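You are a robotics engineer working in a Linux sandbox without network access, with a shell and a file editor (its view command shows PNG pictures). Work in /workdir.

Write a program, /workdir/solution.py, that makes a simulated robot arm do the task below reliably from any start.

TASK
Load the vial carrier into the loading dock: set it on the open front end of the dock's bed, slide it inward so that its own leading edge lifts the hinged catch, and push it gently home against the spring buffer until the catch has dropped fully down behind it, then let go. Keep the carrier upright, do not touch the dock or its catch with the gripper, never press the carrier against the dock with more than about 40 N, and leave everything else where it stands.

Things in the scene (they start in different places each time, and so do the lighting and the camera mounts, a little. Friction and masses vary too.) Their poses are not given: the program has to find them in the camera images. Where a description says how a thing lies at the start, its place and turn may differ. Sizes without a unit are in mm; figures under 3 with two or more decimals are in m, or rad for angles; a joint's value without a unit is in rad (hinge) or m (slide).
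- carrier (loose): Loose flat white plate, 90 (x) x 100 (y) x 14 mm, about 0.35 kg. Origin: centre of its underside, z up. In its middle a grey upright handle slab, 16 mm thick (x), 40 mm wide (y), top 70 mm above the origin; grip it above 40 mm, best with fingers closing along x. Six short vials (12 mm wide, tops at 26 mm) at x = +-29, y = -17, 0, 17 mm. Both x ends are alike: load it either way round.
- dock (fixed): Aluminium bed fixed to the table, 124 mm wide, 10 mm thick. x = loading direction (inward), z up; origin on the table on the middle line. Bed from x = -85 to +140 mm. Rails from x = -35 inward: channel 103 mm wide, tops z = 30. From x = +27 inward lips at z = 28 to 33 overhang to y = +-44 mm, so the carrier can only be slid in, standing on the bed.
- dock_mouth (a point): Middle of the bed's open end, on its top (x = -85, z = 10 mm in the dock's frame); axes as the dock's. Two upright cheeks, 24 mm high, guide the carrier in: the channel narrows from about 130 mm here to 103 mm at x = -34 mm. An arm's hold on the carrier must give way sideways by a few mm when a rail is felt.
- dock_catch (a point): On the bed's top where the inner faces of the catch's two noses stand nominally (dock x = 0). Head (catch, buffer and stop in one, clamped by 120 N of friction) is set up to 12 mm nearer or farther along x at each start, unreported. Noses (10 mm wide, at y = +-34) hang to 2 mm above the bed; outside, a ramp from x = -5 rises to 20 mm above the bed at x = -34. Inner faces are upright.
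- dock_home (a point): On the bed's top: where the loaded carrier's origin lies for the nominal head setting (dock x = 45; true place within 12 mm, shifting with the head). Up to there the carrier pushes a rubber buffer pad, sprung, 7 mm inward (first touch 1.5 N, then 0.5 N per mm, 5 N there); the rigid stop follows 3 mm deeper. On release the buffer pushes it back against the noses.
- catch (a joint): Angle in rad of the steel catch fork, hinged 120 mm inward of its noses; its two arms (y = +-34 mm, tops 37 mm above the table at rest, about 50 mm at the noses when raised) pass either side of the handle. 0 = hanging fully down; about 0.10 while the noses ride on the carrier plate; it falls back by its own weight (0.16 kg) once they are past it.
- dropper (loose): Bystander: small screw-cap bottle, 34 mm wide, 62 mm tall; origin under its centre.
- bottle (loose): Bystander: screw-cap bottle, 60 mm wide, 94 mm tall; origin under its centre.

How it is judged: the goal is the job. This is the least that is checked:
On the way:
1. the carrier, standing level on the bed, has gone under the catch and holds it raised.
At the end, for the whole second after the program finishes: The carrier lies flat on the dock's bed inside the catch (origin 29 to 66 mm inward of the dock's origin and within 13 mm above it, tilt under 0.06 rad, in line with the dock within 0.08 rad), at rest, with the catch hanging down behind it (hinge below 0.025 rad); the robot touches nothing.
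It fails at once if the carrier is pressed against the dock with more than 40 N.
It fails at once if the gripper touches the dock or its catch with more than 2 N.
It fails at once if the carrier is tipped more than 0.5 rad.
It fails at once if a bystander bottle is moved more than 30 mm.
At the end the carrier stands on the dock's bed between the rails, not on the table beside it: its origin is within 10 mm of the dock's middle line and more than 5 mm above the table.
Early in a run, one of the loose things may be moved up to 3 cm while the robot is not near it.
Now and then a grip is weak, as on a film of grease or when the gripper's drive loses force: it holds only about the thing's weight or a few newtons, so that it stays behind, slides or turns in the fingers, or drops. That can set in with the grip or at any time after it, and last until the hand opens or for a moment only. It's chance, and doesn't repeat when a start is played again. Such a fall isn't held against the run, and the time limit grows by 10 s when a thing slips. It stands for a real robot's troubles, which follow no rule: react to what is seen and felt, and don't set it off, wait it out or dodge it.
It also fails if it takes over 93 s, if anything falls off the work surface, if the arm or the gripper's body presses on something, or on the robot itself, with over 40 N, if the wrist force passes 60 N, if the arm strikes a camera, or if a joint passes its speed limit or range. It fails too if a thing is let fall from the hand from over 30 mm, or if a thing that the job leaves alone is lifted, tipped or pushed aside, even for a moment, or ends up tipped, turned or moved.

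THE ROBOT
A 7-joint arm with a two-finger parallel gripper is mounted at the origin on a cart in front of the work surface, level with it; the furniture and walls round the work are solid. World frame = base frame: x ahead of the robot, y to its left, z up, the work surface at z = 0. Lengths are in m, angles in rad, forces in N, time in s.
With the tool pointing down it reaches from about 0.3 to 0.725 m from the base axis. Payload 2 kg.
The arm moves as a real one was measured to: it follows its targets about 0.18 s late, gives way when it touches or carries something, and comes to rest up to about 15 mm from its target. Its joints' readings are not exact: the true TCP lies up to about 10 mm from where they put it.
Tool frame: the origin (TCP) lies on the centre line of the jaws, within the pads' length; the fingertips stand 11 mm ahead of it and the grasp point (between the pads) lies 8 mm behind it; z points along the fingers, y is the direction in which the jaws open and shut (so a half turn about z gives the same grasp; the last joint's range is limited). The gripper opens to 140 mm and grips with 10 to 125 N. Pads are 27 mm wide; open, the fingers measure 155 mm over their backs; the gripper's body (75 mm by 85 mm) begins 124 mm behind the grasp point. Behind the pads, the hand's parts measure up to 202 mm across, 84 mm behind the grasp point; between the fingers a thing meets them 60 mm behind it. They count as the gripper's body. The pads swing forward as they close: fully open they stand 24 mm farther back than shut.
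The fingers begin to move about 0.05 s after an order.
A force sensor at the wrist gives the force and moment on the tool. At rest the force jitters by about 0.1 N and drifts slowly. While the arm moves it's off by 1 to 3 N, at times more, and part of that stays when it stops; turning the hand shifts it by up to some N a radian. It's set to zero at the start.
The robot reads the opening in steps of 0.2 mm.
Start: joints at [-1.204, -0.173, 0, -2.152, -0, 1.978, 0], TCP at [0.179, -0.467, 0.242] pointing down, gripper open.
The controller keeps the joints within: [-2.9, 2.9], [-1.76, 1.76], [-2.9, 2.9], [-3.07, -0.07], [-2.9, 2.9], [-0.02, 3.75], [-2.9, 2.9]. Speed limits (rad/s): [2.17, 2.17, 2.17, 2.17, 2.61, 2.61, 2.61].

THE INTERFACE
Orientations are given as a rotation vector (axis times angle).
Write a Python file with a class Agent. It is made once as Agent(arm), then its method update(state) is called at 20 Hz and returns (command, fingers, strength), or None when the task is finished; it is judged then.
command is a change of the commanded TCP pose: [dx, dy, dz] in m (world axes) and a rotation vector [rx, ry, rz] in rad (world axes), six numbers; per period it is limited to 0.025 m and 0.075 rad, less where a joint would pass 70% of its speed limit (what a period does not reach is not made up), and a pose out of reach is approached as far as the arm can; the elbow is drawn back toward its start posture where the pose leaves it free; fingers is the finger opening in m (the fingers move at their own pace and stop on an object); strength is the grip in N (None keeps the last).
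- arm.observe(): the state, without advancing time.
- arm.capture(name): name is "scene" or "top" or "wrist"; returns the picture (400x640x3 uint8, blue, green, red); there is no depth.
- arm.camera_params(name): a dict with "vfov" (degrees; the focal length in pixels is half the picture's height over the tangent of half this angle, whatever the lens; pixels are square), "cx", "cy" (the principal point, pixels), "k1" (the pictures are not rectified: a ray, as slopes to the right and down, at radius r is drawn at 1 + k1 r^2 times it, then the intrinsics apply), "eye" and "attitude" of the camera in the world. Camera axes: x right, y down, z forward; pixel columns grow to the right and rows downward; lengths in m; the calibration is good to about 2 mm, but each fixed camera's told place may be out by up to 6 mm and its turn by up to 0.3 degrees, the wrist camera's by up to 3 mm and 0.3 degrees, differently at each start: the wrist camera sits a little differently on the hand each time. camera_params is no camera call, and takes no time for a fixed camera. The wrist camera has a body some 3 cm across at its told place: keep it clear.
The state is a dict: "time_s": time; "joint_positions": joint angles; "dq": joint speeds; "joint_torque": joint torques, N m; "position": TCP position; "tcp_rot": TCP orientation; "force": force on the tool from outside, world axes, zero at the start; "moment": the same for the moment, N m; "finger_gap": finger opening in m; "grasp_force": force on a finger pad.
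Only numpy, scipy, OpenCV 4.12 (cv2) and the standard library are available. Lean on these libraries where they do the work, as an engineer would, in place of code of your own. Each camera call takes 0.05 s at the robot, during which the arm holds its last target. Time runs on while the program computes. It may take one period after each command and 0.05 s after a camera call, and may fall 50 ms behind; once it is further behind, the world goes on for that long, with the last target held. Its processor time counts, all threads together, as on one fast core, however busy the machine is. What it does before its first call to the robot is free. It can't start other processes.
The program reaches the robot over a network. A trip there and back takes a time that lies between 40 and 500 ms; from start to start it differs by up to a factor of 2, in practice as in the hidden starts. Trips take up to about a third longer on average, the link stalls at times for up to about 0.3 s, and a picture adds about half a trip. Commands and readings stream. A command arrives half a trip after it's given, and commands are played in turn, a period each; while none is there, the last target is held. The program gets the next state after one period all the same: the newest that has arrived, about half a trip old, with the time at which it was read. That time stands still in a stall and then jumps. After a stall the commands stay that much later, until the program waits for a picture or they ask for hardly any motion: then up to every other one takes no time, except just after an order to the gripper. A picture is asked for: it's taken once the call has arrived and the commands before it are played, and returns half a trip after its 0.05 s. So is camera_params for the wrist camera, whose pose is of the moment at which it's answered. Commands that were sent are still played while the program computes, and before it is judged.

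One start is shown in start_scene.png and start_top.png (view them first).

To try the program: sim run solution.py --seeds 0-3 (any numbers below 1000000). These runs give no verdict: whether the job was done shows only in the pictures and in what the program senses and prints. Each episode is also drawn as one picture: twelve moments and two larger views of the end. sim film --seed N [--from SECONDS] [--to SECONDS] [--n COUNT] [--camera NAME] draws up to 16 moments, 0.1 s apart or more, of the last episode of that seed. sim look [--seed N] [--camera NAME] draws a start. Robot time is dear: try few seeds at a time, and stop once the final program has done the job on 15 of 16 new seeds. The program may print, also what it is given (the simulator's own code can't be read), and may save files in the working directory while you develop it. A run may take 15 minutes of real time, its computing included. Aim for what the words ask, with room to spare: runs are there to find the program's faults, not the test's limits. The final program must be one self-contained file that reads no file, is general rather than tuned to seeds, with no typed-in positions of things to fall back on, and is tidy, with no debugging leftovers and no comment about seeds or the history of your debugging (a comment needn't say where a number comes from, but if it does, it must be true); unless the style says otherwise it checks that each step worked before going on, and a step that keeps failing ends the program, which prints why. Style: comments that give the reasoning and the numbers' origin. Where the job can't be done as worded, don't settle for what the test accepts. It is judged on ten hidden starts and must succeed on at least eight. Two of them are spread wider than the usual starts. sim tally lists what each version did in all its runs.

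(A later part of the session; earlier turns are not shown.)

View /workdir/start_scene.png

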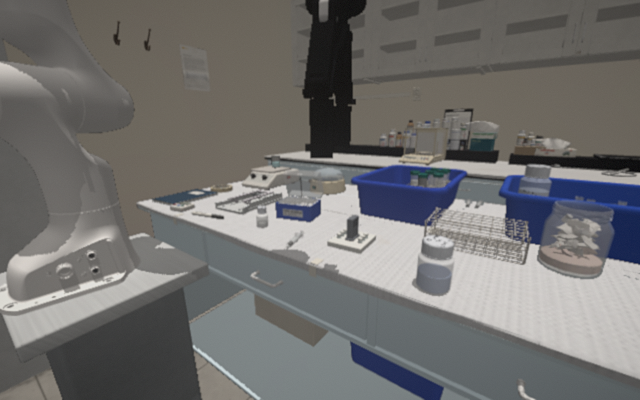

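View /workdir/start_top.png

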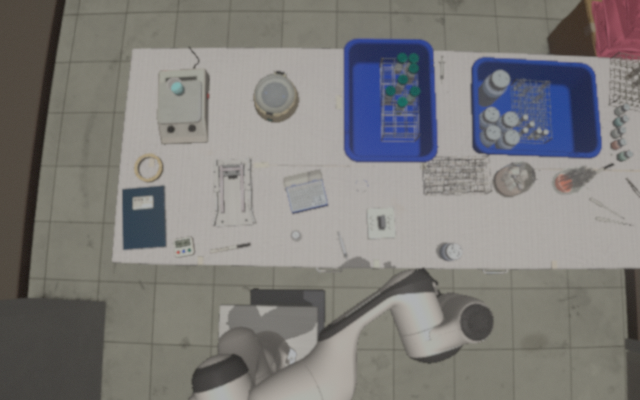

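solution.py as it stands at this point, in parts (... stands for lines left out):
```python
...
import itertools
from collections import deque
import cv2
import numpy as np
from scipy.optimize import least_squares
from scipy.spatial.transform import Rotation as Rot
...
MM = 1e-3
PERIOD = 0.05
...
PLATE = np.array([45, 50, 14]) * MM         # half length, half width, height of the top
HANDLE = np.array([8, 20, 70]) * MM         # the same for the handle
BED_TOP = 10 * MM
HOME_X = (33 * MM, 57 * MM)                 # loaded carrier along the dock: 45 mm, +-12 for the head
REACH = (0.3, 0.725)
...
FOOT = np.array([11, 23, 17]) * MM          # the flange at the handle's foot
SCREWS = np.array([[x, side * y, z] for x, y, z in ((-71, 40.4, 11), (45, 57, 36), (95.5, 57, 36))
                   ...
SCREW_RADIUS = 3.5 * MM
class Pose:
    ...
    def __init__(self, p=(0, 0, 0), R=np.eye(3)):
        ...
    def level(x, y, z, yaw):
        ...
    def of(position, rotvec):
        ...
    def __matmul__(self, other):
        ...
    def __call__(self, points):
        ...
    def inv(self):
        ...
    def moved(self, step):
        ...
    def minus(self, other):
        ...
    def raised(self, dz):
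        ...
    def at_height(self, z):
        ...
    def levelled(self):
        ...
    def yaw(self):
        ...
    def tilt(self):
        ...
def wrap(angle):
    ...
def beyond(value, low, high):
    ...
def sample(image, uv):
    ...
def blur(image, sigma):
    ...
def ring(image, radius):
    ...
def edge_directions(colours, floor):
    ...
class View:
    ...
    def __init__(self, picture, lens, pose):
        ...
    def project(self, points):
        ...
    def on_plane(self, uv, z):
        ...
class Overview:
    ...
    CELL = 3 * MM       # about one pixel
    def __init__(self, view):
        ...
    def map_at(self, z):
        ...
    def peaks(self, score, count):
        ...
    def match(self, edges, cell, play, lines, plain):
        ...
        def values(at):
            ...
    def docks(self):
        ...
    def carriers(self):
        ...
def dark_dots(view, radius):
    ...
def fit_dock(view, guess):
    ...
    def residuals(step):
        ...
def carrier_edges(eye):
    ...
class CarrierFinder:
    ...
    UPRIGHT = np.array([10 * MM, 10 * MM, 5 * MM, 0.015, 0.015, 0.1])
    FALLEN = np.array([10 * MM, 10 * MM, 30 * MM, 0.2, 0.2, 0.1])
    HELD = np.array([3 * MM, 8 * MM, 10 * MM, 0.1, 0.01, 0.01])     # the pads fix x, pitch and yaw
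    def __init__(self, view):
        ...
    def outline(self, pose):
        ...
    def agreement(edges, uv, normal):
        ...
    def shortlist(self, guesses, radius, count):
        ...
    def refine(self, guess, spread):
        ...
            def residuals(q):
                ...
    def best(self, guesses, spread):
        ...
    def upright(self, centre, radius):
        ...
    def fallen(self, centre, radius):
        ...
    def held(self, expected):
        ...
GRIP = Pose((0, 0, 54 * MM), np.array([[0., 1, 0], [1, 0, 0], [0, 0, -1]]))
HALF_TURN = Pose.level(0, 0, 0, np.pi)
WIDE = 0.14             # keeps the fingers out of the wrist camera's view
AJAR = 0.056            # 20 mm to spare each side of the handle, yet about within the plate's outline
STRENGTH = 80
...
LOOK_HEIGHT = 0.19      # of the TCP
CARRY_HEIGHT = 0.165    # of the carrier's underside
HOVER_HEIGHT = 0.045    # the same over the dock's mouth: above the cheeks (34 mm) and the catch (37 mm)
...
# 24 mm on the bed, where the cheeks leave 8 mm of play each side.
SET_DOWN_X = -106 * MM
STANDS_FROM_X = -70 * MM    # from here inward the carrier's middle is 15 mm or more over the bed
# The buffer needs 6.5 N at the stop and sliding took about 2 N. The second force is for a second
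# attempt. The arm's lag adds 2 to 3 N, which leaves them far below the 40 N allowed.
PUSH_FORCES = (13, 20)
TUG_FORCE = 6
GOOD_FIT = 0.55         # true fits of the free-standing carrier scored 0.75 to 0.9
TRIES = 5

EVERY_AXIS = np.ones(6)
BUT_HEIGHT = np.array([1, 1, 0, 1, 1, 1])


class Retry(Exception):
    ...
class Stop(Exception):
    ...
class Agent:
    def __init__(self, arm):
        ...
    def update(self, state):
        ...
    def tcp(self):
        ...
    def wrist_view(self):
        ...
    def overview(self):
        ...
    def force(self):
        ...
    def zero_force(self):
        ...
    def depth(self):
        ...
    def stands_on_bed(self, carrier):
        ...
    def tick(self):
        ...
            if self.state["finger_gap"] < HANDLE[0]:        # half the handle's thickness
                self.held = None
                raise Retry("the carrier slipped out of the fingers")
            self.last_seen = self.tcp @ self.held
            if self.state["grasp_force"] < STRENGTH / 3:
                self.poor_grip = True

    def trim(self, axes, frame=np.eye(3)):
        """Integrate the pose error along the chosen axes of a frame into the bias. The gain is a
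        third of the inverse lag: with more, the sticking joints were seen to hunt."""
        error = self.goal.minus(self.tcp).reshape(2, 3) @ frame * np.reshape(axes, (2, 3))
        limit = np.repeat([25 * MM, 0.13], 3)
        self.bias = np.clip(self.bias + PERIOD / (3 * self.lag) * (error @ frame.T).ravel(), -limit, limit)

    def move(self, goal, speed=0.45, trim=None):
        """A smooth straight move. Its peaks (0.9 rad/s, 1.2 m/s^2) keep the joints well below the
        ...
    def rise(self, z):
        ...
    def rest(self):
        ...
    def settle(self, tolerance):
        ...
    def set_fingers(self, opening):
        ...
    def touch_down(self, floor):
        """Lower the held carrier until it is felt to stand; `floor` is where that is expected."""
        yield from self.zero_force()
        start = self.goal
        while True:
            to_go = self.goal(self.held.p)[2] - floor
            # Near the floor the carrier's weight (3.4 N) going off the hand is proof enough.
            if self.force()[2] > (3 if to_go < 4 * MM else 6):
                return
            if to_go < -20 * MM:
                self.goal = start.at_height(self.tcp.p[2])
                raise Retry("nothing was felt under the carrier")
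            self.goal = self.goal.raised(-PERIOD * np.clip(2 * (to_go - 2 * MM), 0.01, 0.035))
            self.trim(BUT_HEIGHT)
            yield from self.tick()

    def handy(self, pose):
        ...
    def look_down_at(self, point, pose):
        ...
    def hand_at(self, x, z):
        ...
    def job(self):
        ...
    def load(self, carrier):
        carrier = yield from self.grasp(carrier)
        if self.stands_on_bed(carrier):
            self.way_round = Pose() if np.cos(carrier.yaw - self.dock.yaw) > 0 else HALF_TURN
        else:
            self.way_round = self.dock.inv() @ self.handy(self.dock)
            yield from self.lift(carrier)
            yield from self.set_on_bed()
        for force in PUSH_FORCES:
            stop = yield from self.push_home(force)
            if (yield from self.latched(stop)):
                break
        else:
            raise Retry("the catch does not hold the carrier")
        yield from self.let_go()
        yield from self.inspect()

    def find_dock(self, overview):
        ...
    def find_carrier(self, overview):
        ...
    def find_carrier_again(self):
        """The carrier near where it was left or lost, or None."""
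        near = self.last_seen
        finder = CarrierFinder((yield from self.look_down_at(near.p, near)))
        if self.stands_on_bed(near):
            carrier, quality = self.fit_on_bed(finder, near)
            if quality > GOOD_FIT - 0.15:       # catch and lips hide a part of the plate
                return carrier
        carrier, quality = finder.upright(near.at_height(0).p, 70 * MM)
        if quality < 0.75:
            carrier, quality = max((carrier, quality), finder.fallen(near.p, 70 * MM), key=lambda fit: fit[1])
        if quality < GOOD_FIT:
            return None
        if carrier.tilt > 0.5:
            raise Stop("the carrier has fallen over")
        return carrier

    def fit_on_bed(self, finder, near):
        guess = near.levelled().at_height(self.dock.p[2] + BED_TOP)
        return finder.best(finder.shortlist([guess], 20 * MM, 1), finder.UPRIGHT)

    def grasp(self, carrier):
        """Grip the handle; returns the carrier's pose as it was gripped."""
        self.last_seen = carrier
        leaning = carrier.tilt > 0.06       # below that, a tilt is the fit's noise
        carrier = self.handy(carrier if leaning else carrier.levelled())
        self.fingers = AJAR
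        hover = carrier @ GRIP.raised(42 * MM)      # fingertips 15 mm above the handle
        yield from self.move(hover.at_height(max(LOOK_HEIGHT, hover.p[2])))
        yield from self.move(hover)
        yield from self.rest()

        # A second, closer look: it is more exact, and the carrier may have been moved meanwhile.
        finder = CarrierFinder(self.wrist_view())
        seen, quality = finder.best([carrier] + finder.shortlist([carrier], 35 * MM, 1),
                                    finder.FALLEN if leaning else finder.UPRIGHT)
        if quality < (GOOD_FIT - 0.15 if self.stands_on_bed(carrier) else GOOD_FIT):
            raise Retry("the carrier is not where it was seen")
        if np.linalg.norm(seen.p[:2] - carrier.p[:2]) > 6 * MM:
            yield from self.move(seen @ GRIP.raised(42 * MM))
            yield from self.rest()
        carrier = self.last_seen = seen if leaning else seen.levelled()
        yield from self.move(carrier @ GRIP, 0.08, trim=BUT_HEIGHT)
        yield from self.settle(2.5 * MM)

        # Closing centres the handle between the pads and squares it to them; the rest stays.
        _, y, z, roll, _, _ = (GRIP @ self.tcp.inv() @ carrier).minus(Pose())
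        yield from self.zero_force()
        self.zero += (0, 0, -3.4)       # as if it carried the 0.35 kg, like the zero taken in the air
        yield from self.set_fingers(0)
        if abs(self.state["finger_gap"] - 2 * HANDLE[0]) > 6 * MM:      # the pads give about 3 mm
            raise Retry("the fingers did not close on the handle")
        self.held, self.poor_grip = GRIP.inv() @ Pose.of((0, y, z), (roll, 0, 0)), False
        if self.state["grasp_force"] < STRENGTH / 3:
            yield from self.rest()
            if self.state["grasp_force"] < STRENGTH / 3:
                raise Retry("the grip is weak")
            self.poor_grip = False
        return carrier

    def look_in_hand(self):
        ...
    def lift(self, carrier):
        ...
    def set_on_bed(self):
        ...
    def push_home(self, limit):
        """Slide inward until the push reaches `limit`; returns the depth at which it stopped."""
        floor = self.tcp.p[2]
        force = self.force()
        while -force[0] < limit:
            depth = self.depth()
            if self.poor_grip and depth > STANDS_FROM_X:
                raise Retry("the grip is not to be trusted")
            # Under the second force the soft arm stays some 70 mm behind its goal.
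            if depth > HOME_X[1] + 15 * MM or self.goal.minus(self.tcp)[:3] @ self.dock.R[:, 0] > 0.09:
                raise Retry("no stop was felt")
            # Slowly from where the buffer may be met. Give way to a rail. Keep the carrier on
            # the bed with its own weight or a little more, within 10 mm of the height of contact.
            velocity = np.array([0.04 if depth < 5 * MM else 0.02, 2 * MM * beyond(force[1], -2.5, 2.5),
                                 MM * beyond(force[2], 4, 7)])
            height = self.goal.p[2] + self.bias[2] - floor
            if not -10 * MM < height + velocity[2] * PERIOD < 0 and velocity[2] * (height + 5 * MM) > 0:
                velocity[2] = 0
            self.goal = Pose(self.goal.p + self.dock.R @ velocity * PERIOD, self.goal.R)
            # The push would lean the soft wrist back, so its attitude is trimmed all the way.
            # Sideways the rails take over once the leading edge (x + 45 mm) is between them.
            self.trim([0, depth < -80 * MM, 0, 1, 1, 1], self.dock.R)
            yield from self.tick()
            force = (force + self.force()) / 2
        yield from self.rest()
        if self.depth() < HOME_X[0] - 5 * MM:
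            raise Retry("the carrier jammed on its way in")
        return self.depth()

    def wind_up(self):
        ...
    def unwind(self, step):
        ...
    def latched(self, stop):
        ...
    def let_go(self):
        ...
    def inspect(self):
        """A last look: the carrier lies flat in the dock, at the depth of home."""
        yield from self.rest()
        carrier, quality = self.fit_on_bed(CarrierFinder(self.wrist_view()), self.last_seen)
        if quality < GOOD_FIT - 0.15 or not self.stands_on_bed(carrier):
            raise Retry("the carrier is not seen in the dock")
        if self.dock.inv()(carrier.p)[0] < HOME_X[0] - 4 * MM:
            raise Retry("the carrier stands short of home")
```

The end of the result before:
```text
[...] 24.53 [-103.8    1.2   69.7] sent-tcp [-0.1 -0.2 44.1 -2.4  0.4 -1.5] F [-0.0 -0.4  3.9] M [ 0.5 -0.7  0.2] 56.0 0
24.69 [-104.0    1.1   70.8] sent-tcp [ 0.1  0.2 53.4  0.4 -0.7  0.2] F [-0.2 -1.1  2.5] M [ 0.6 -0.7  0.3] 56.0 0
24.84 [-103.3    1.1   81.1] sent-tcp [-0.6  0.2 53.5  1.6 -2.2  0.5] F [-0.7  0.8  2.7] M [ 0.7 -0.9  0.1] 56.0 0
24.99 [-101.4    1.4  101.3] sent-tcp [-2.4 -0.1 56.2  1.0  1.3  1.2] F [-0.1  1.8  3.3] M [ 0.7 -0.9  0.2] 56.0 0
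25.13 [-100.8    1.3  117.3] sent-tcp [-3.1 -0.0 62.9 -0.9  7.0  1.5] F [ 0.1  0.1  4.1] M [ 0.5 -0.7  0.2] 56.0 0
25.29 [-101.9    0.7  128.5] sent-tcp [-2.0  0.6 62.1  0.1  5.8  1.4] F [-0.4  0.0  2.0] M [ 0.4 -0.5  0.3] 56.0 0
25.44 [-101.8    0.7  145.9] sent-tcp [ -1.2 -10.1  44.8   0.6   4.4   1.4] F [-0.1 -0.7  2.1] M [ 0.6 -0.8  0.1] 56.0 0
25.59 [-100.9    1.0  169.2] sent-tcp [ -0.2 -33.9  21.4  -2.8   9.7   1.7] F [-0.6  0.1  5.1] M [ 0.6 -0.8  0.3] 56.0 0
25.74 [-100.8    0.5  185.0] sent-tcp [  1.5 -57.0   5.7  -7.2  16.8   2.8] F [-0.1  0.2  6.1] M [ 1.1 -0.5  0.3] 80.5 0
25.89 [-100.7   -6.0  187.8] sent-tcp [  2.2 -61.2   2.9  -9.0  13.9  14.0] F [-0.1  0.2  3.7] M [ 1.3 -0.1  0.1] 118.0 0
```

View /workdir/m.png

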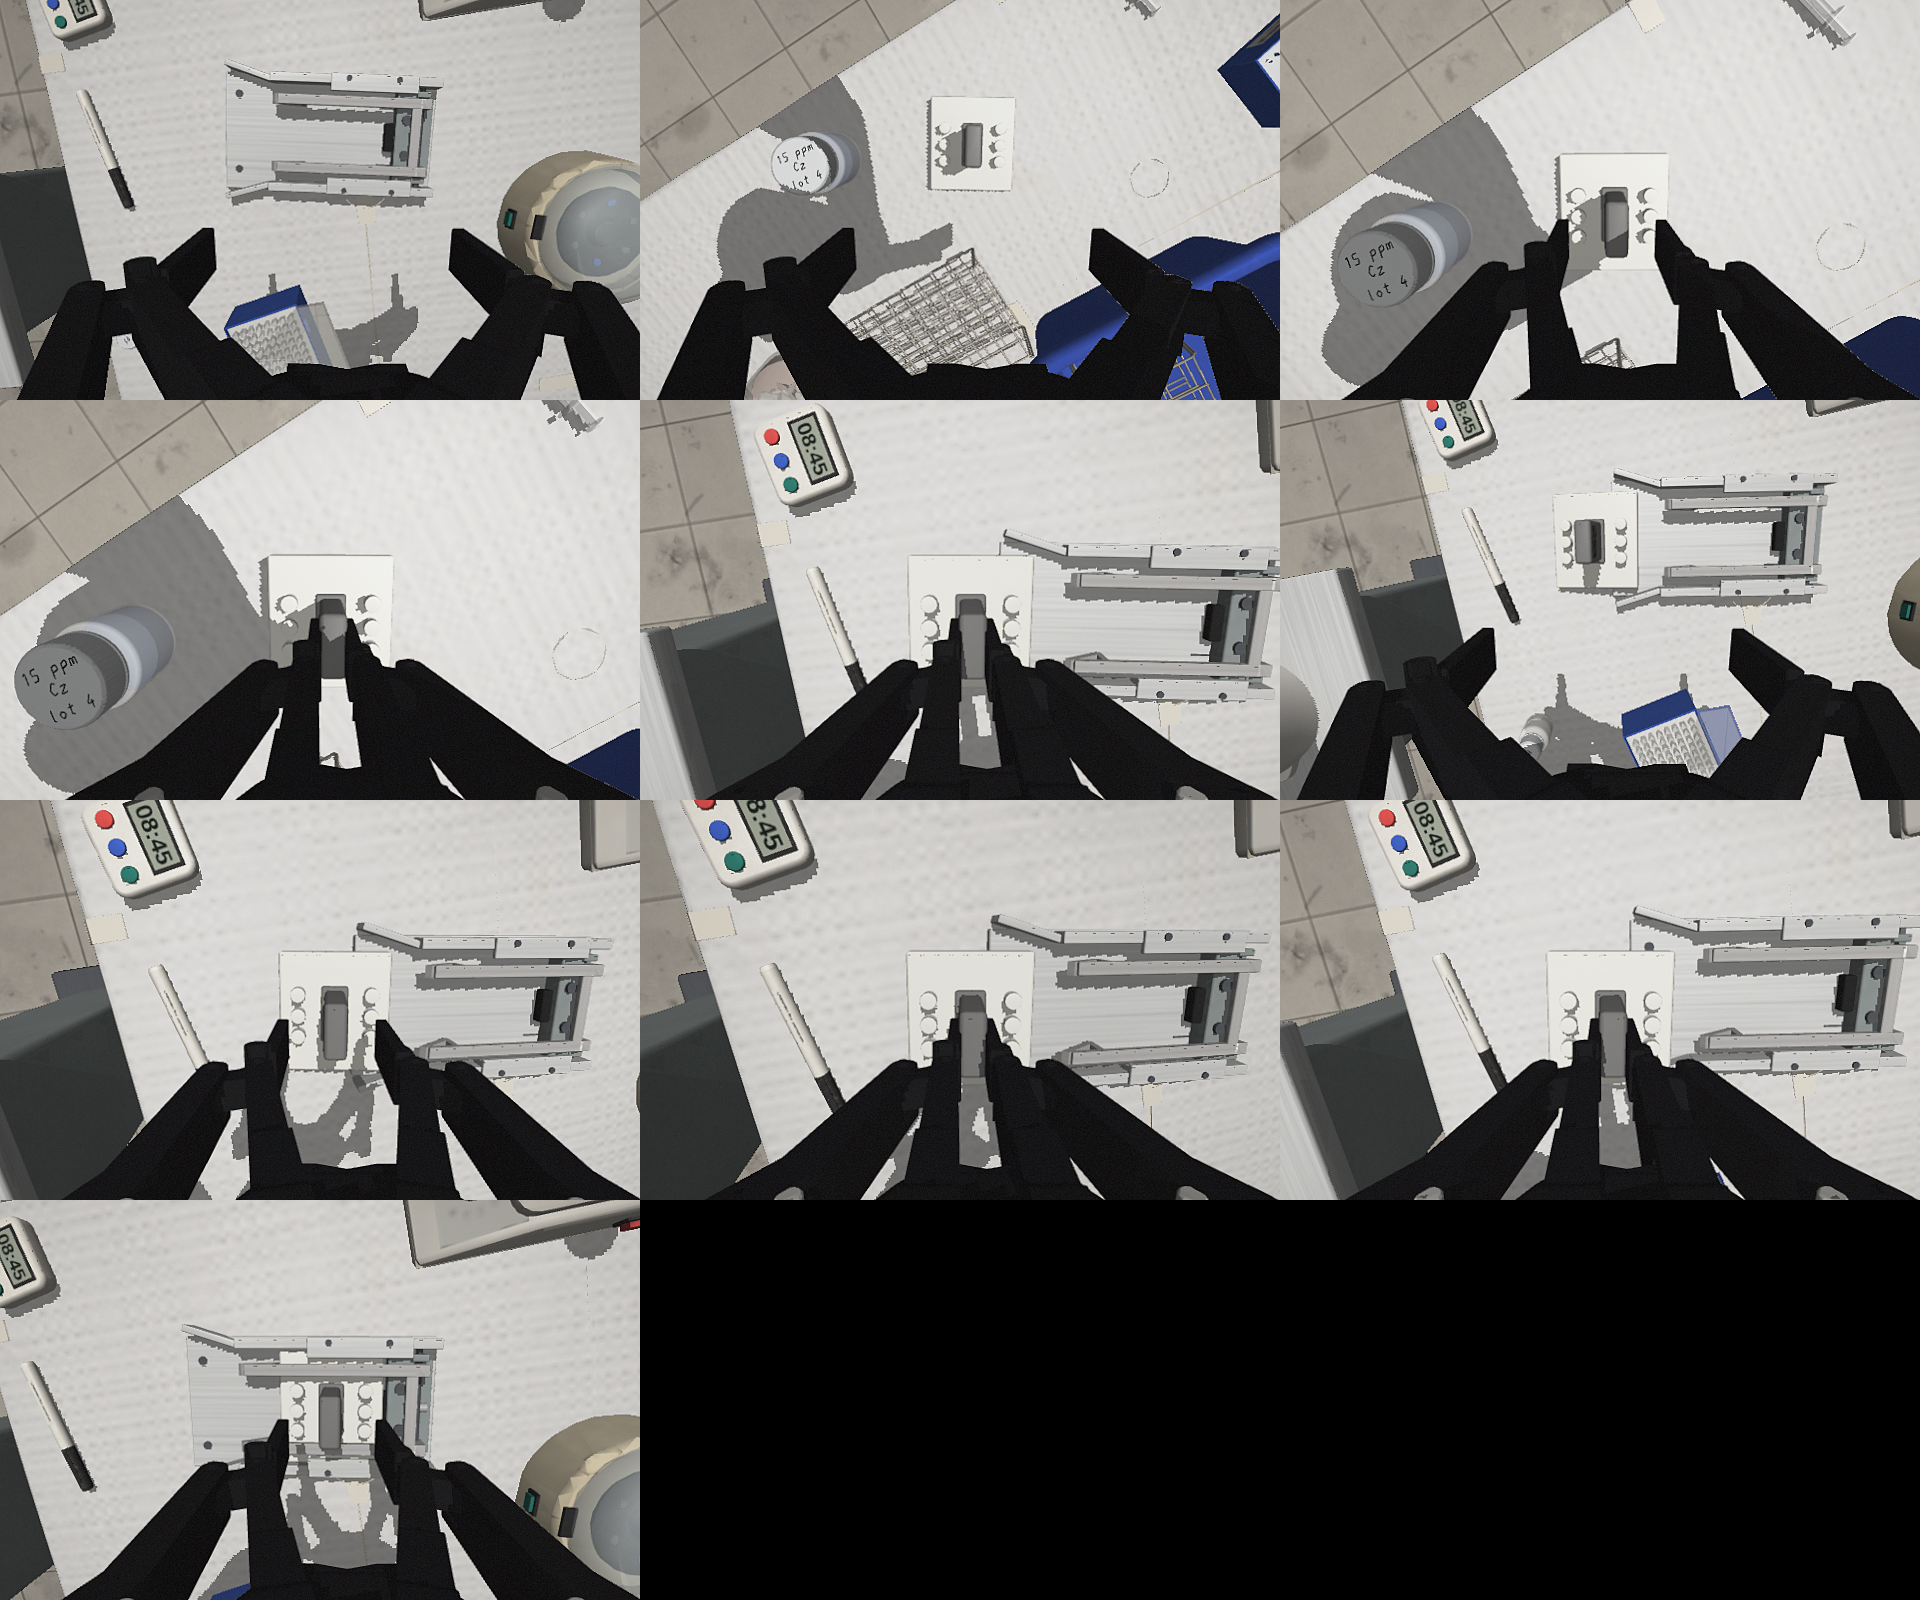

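```bash
cd /workdir; python3 - <<'E'
s=open('solution.py').read()
def rep(a,b):
    global s
    assert s.count(a)==1,a
    s=s.replace(a,b)
rep('''        start = self.goal
        while True:
            to_go = self.goal(self.held.p)[2] - floor
''','''        while True:
            to_go = self.tcp(self.held.p)[2] - floor
''')
rep('''            if to_go < -20 * MM:
                self.goal = start.at_height(self.tcp.p[2])
                raise Retry("nothing was felt under the carrier")
            self.goal = self.goal.raised(-PERIOD * np.clip(2 * (to_go - 2 * MM), 0.01, 0.035))
''','''            if to_go < -12 * MM or self.tcp.p[2] - self.sent.p[2] > 35 * MM:
                raise Retry("nothing was felt under the carrier")
            self.goal = self.goal.raised(-PERIOD * np.clip(1.5 * (to_go - 3 * MM), 0.012, 0.035))
''')
rep('''    def trim(self, axes, frame=np.eye(3)):
        """Integrate the pose error along the chosen axes of a frame into the bias. The gain is a
        third of the inverse lag: with more, the sticking joints were seen to hunt."""
        error = self.goal.minus(self.tcp).reshape(2, 3) @ frame * np.reshape(axes, (2, 3))''',
'''    def trim(self, weights, frame=np.eye(3)):
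        """Integrate the pose error, weighted per axis of a frame, into the bias. The gain is a third
        of the inverse lag: at nearly twice that, the sticking joints were seen to hunt in free air."""
        error = self.goal.minus(self.tcp).reshape(2, 3) @ frame * np.reshape(weights, (2, 3))''')
rep('''            # Slowly from where the buffer may be met. Give way to a rail. Keep the carrier on
            # the bed with its own weight or a little more, within 10 mm of the height of contact.
            velocity = np.array([0.04 if depth < 5 * MM else 0.02, 2 * MM * beyond(force[1], -2.5, 2.5),
                                 MM * beyond(force[2], 4, 7)])
            height = self.goal.p[2] + self.bias[2] - floor
            if not -10 * MM < height + velocity[2] * PERIOD < 0 and velocity[2] * (height + 5 * MM) > 0:
                velocity[2] = 0
''','''            # Go slowly where the buffer may be met, and give way to a rail. Rest the carrier on the
            # bed with its weight or a little more; in case the sensor has drifted, the hand is
            # sent neither above the height of contact nor more than 10 mm below it.
            pressed = floor - self.sent.p[2]
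            upward = np.clip(MM * beyond(force[2], 4, 7), min(pressed - 10 * MM, 0), max(pressed, 0))
            velocity = [0.04 if depth < 5 * MM else 0.016, 2 * MM * beyond(force[1], -2.5, 2.5), upward]
''')
rep('''            # The push would lean the soft wrist back, so its attitude is trimmed all the way.
''','''            # The push would tip the soft wrist forward, so its pitch is trimmed the most.
''')
rep("self.trim([0, depth < -80 * MM, 0, 1, 1, 1], self.dock.R)","self.trim([0, depth < -80 * MM, 0, 1, 2.2, 1], self.dock.R)")
rep('''        guess = near.levelled().at_height(self.dock.p[2] + BED_TOP)
        return finder.best(finder.shortlist([guess], 20 * MM, 1), finder.UPRIGHT)
''','''        """The carrier between the rails. Their edges and the catch's could lead the fit astray,
        so it is sought on the dock's middle line only, as this very picture shows it."""
        self.dock = fit_dock(finder.view, self.dock) or self.dock
        near = self.dock.inv() @ near
        twin = Pose() if np.cos(near.yaw) > 0 else HALF_TURN
        guesses = [self.dock @ Pose((near.p[0] + dx * MM, 0, BED_TOP)) @ twin for dx in range(-20, 21, 2)]
        return finder.best(finder.shortlist(guesses, 0, 2), finder.RAILED)
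''')
rep('''    HELD = np''','''    RAILED = np.array([10 * MM, 1.5 * MM, 2 * MM, 0.01, 0.01, 0.02])
    HELD = np''')
rep('''        seen, quality = finder.best([carrier] + finder.shortlist([carrier], 35 * MM, 1),
                                    finder.FALLEN if leaning else finder.UPRIGHT)
        if quality < (GOOD_FIT - 0.15 if self.stands_on_bed(carrier) else GOOD_FIT):
            raise''','''        if self.stands_on_bed(carrier):
            (seen, quality), enough = self.fit_on_bed(finder, carrier), GOOD_FIT_ON_BED
        else:
            guesses = [carrier] + finder.shortlist([carrier], 35 * MM, 1)
            (seen, quality), enough = finder.best(guesses, finder.FALLEN if leaning else finder.UPRIGHT), GOOD_FIT
        if quality < enough:
            raise''')
rep("if quality > GOOD_FIT - 0.15:       # catch and lips hide a part of the plate","if quality > GOOD_FIT_ON_BED:")
rep("if quality < GOOD_FIT - 0.15 or","if quality < GOOD_FIT_ON_BED or")
rep('''scored 0.75 to 0.9
''','''scored 0.7 to 0.9
GOOD_FIT_ON_BED = 0.38  # there the catch and the lips hide a part of the plate
''')
open('solution.py','w').write(s)
E
cat solution.py dbg.py > dev.py; sim run dev.py --seeds 6-11
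```

```text
seed 6: stopped at 19.16 s: the arm or the gripper's body pressed on something with over 40 N (19.16 s, 1.37 s of it while the program computed)
  peaks (forces smoothed over 0.04 s; joint_speed as a share of its limit): {'wrist_N': 45.51, 'joint_speed': 0.7}
  printed:
    4.0   dock [ -0.7  -1.7  -1.6   0.    0.  -76.3]
    10.3   upright [326.2 258.7  -1.5] yaw 0.012 tilt 0.003 q 0.27 
    14.5   upright [ 492.6 -325.3   -0.7] yaw 1.377 tilt 0.002 q 0.23 
    17.5   upright [297.  35.   0.] yaw 0.000 tilt 0.000 q 0.00 
seed 7: ran (35.38 s, 1.33 s of it while the program computed)
  peaks (forces smoothed over 0.04 s; joint_speed as a share of its limit): {'wrist_N': 15.88, 'joint_speed': 0.46}
  printed:
    3.8   dock [ 12.   -7.2  -2.9   0.    0.  -17.2]
    6.8   upright [ 496.5 -417.4   -2.6] yaw -0.045 tilt 0.008 q 0.85 
    8.8   best [ 497.7 -415.8   -1.5] yaw 3.104 tilt 0.014 q 0.77 
    10.1 settle [ 0.9 -0.3 -2.1  2.6 -5.6 -8.4]
    12.1   held [ 0.5 -0.8  0.4 26.6  2.   0.3] q 0.59
    16.4   held [ 0.   0.2  0.7 28.   2.4  0.5] q 0.60
    16.4   dock [-0.6  3.8  3.7  0.   0.   4.8]
    18.4 settle [-1.5 -1.7  3.3 -5.7  4.   0.7]
    20.8 touch_down  [-104.8    0.2    7.9    0.3   -3.5   -0.4] F [-0.4 -0.2  3.5]
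    28.3 push_home  [42.2 -0.5 10.2 -2.9 14.2 -2.6] F [-14.1   0.5  10.4]
    30.9 latched True [37.  -0.1  9.5  1.3 21.1 -3.4] F [7.5 1.3 3. ]
    33.8   dock [-1.1 -1.  -1.5  0.   0.  -3.6]
    33.8   best [626.3 135.7   8.7] yaw 3.051 tilt 0.004 q 0.70 [40.   0.4  9.5]
    The carrier is loaded and latched.
    tag 94467 lag 0.28
seed 8: ran (37.19 s, 1.45 s of it while the program computed)
  peaks (forces smoothed over 0.04 s; joint_speed as a share of its limit): {'wrist_N': 16.59, 'joint_speed': 0.38}
  printed:
    4.1   dock [  1.   -1.2  -3.2   0.    0.  -61.9]
    7.3   upright [ 448.5 -406.4   -2.6] yaw 2.951 tilt 0.005 q 0.83 
    9.5   best [ 448.6 -405.8   -3.2] yaw 2.939 tilt 0.011 q 0.76 
    10.8 settle [ 1.4  0.1 -2.   2.5 -5.9 -2.6]
    12.7   held [ 0.5 -0.9  0.1 18.4  3.1 -1.9] q 0.67
    16.9   held [-0.   0.   0.2 17.6  2.3 -0. ] q 0.63
    16.9   dock [-0.4  2.1  3.6  0.   0.   5.1]
    19.2 settle [ 0.8  0.2  3.4  0.7 -2.4 -0.1]
    21.8 touch_down  [-104.2   -0.1    6.1    0.1   -4.1   -0. ] F [-1.1 -0.3  3.2]
    30.1 push_home  [56.3  2.   8.3 -1.8 11.4 -0.6] F [-14.9   0.1  11.6]
    32.7 latched True [51.   2.2  7.9 -2.4 23.9 -0.6] F [7.4 0.1 3.4]
    35.6   dock [-1.3  0.3 -1.5  0.   0.  -2.8]
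    35.6   best [574.1 147.5   8.7] yaw -2.919 tilt 0.007 q 0.56 [54.   1.3  9.9]
    The carrier is loaded and latched.
    tag 36075 lag 0.29
seed 9: ran (61.23 s, 4.61 s of it while the program computed)
  peaks (forces smoothed over 0.04 s; joint_speed as a share of its limit): {'wrist_N': 1.71, 'joint_speed': 0.47}
  printed:
    4.2   dock [-0.8 -4.9 -2.1  0.   0.   3.1]
    6.5   upright [336.2 -34.5  -0.4] yaw 1.555 tilt 0.001 q 0.21 
    12.5   upright [355.1 284.2   3.4] yaw 0.221 tilt 0.007 q 0.55 
    18.9   best [353.9 297.1   2.1] yaw -3.037 tilt 0.010 q 0.49 
    At 18.9 s: the carrier is not where it was seen.
    21.4   upright [357.7 287.7   4.7] yaw 0.205 tilt 0.001 q 0.55 
    21.4   fallen [356.9 293.    7.3] yaw 0.144 tilt 0.117 q 0.58 
    28.6   best [353.9 280.2  18.6] yaw 0.183 tilt 0.035 q 0.38 
    At 28.6 s: the carrier is not where it was seen.
    31.2   upright [354.5 286.7   4.5] yaw 0.198 tilt 0.002 q 0.56 
    31.2   fallen [354.8 285.4  36.4] yaw 0.184 tilt 0.020 q 0.55 
    38.9   best [354.  296.7   4.1] yaw -3.028 tilt 0.006 q 0.44 
    At 38.9 s: the carrier is not where it was seen.
    41.4   upright [357.9 287.7   3.7] yaw 0.205 tilt 0.003 q 0.55 
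    41.4   fallen [356.1 294.2   6.7] yaw 0.178 tilt 0.130 q 0.58 
    48.8   best [353.8 280.2  18. ] yaw 0.188 tilt 0.042 q 0.34 
    At 48.8 s: the carrier is not where it was seen.
    51.3   upright [354.4 286.5   4.2] yaw 0.202 tilt 0.004 q 0.56 
    51.3   fallen [354.8 285.1  36.5] yaw 0.194 tilt 0.028 q 0.55 
    59.0   best [353.9 296.5   6.4] yaw -3.022 tilt 0.006 q 0.42 
    At 59.0 s: the carrier is not where it was seen.
    Stopped: the carrier is not loaded after 5 tries.
    tag 23372 lag 0.27
seed 10: ran (35.05 s, 1.38 s of it while the program computed)
  peaks (forces smoothed over 0.04 s; joint_speed as a share of its limit): {'wrist_N': 15.63, 'joint_speed': 0.56}
  printed:
    3.8   dock [  4.8 -10.2  -4.4   0.    0.    9.3]
    6.6   upright [ 404.5 -406.7   -5.3] yaw 0.655 tilt 0.006 q 0.89 
    8.7   best [ 406.  -404.7   -4.7] yaw -2.477 tilt 0.009 q 0.77 
    10.0 settle [ 0.  -1.  -2.3  0.6 -4.5  1.3]
    11.8   held [ 2.4 -0.5  0.4 15.4  1.  -0.4] q 0.70
    16.6   held [ 0.2  0.3  0.3 19.7  0.4 -1.3] q 0.68
    16.6   dock [-0.2  2.4  3.6  0.   0.   5.2]
    18.4 settle [ 3.5  1.5  1.6  0.4 -2.7 -5.7]
    20.5 touch_down  [-104.6    0.9    7.1   -0.3    0.6   -0.3] F [-0.6 -0.5  3.4]
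    28.1 push_home  [47.6  0.6  9.1 -6.2 13.  -1.8] F [-14.2   0.4  10.6]
    30.5 latched True [42.6  1.1  8.2 -0.6 15.6 -4.4] F [7.3 0.5 3.5]
    33.5   dock [-0.9  0.  -2.   0.   0.  -3.5]
    33.5   best [553.5 167.    6.9] yaw 3.011 tilt 0.006 q 0.67 [45.1  1.   9.8]
    The carrier is loaded and latched.
    tag 73477 lag 0.28
seed 11: ran (33.97 s, 1.32 s of it while the program computed)
  peaks (forces smoothed over 0.04 s; joint_speed as a share of its limit): {'wrist_N': 14.9, 'joint_speed': 0.48}
  printed:
    3.3   dock [ 27.3  -0.3  -4.3   0.    0.  -58.8]
    6.0   upright [ 518.9 -375.6   -4.4] yaw 2.858 tilt 0.009 q 0.92 
    8.3   best [ 519.  -374.    -3.6] yaw 2.859 tilt 0.012 q 0.83 
    9.5 settle [ 0.  -1.9 -1.9 -7.5  1.5 -3.1]
    11.4   held [-1.6 -1.3  0.  17.9  1.5 -1. ] q 0.67
    15.5   held [-0.1  0.1  0.3 18.9  3.  -0.2] q 0.69
    15.5   dock [-0.5  2.7  3.8  0.   0.   5.5]
    17.5 settle [ 0.8 -0.1  3.5  0.3 -6.3  0.1]
    20.1 touch_down  [-104.3    0.7    6.6    1.9   -4.5   -0.2] F [-1.1 -0.7  3.2]
    26.9 push_home  [38.3  0.4  8.7 -8.  13.5  1. ] F [-14.    0.9  10.6]
    29.4 latched True [33.4  1.1  7.8 -2.1 13.1 -1.9] F [7.5 0.8 2.8]
    32.3   dock [-1.  -0.2 -2.   0.   0.  -3.2]
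    32.3   best [584.6  92.3   7.2] yaw 2.940 tilt 0.004 q 0.72 [36.3  1.6  9.8]
    The carrier is loaded and latched.
    tag 56539 lag 0.29
seed 6 drawn, picture: /workdir/pics/film_15_6.png
seed 7 drawn, picture: /workdir/pics/film_15_7.png
seed 8 drawn, picture: /workdir/pics/film_15_8.png
seed 9 drawn, picture: /workdir/pics/film_15_9.png
seed 10 drawn, picture: /workdir/pics/film_15_10.png
seed 11 drawn, picture: /workdir/pics/film_15_11.png
6 run
```

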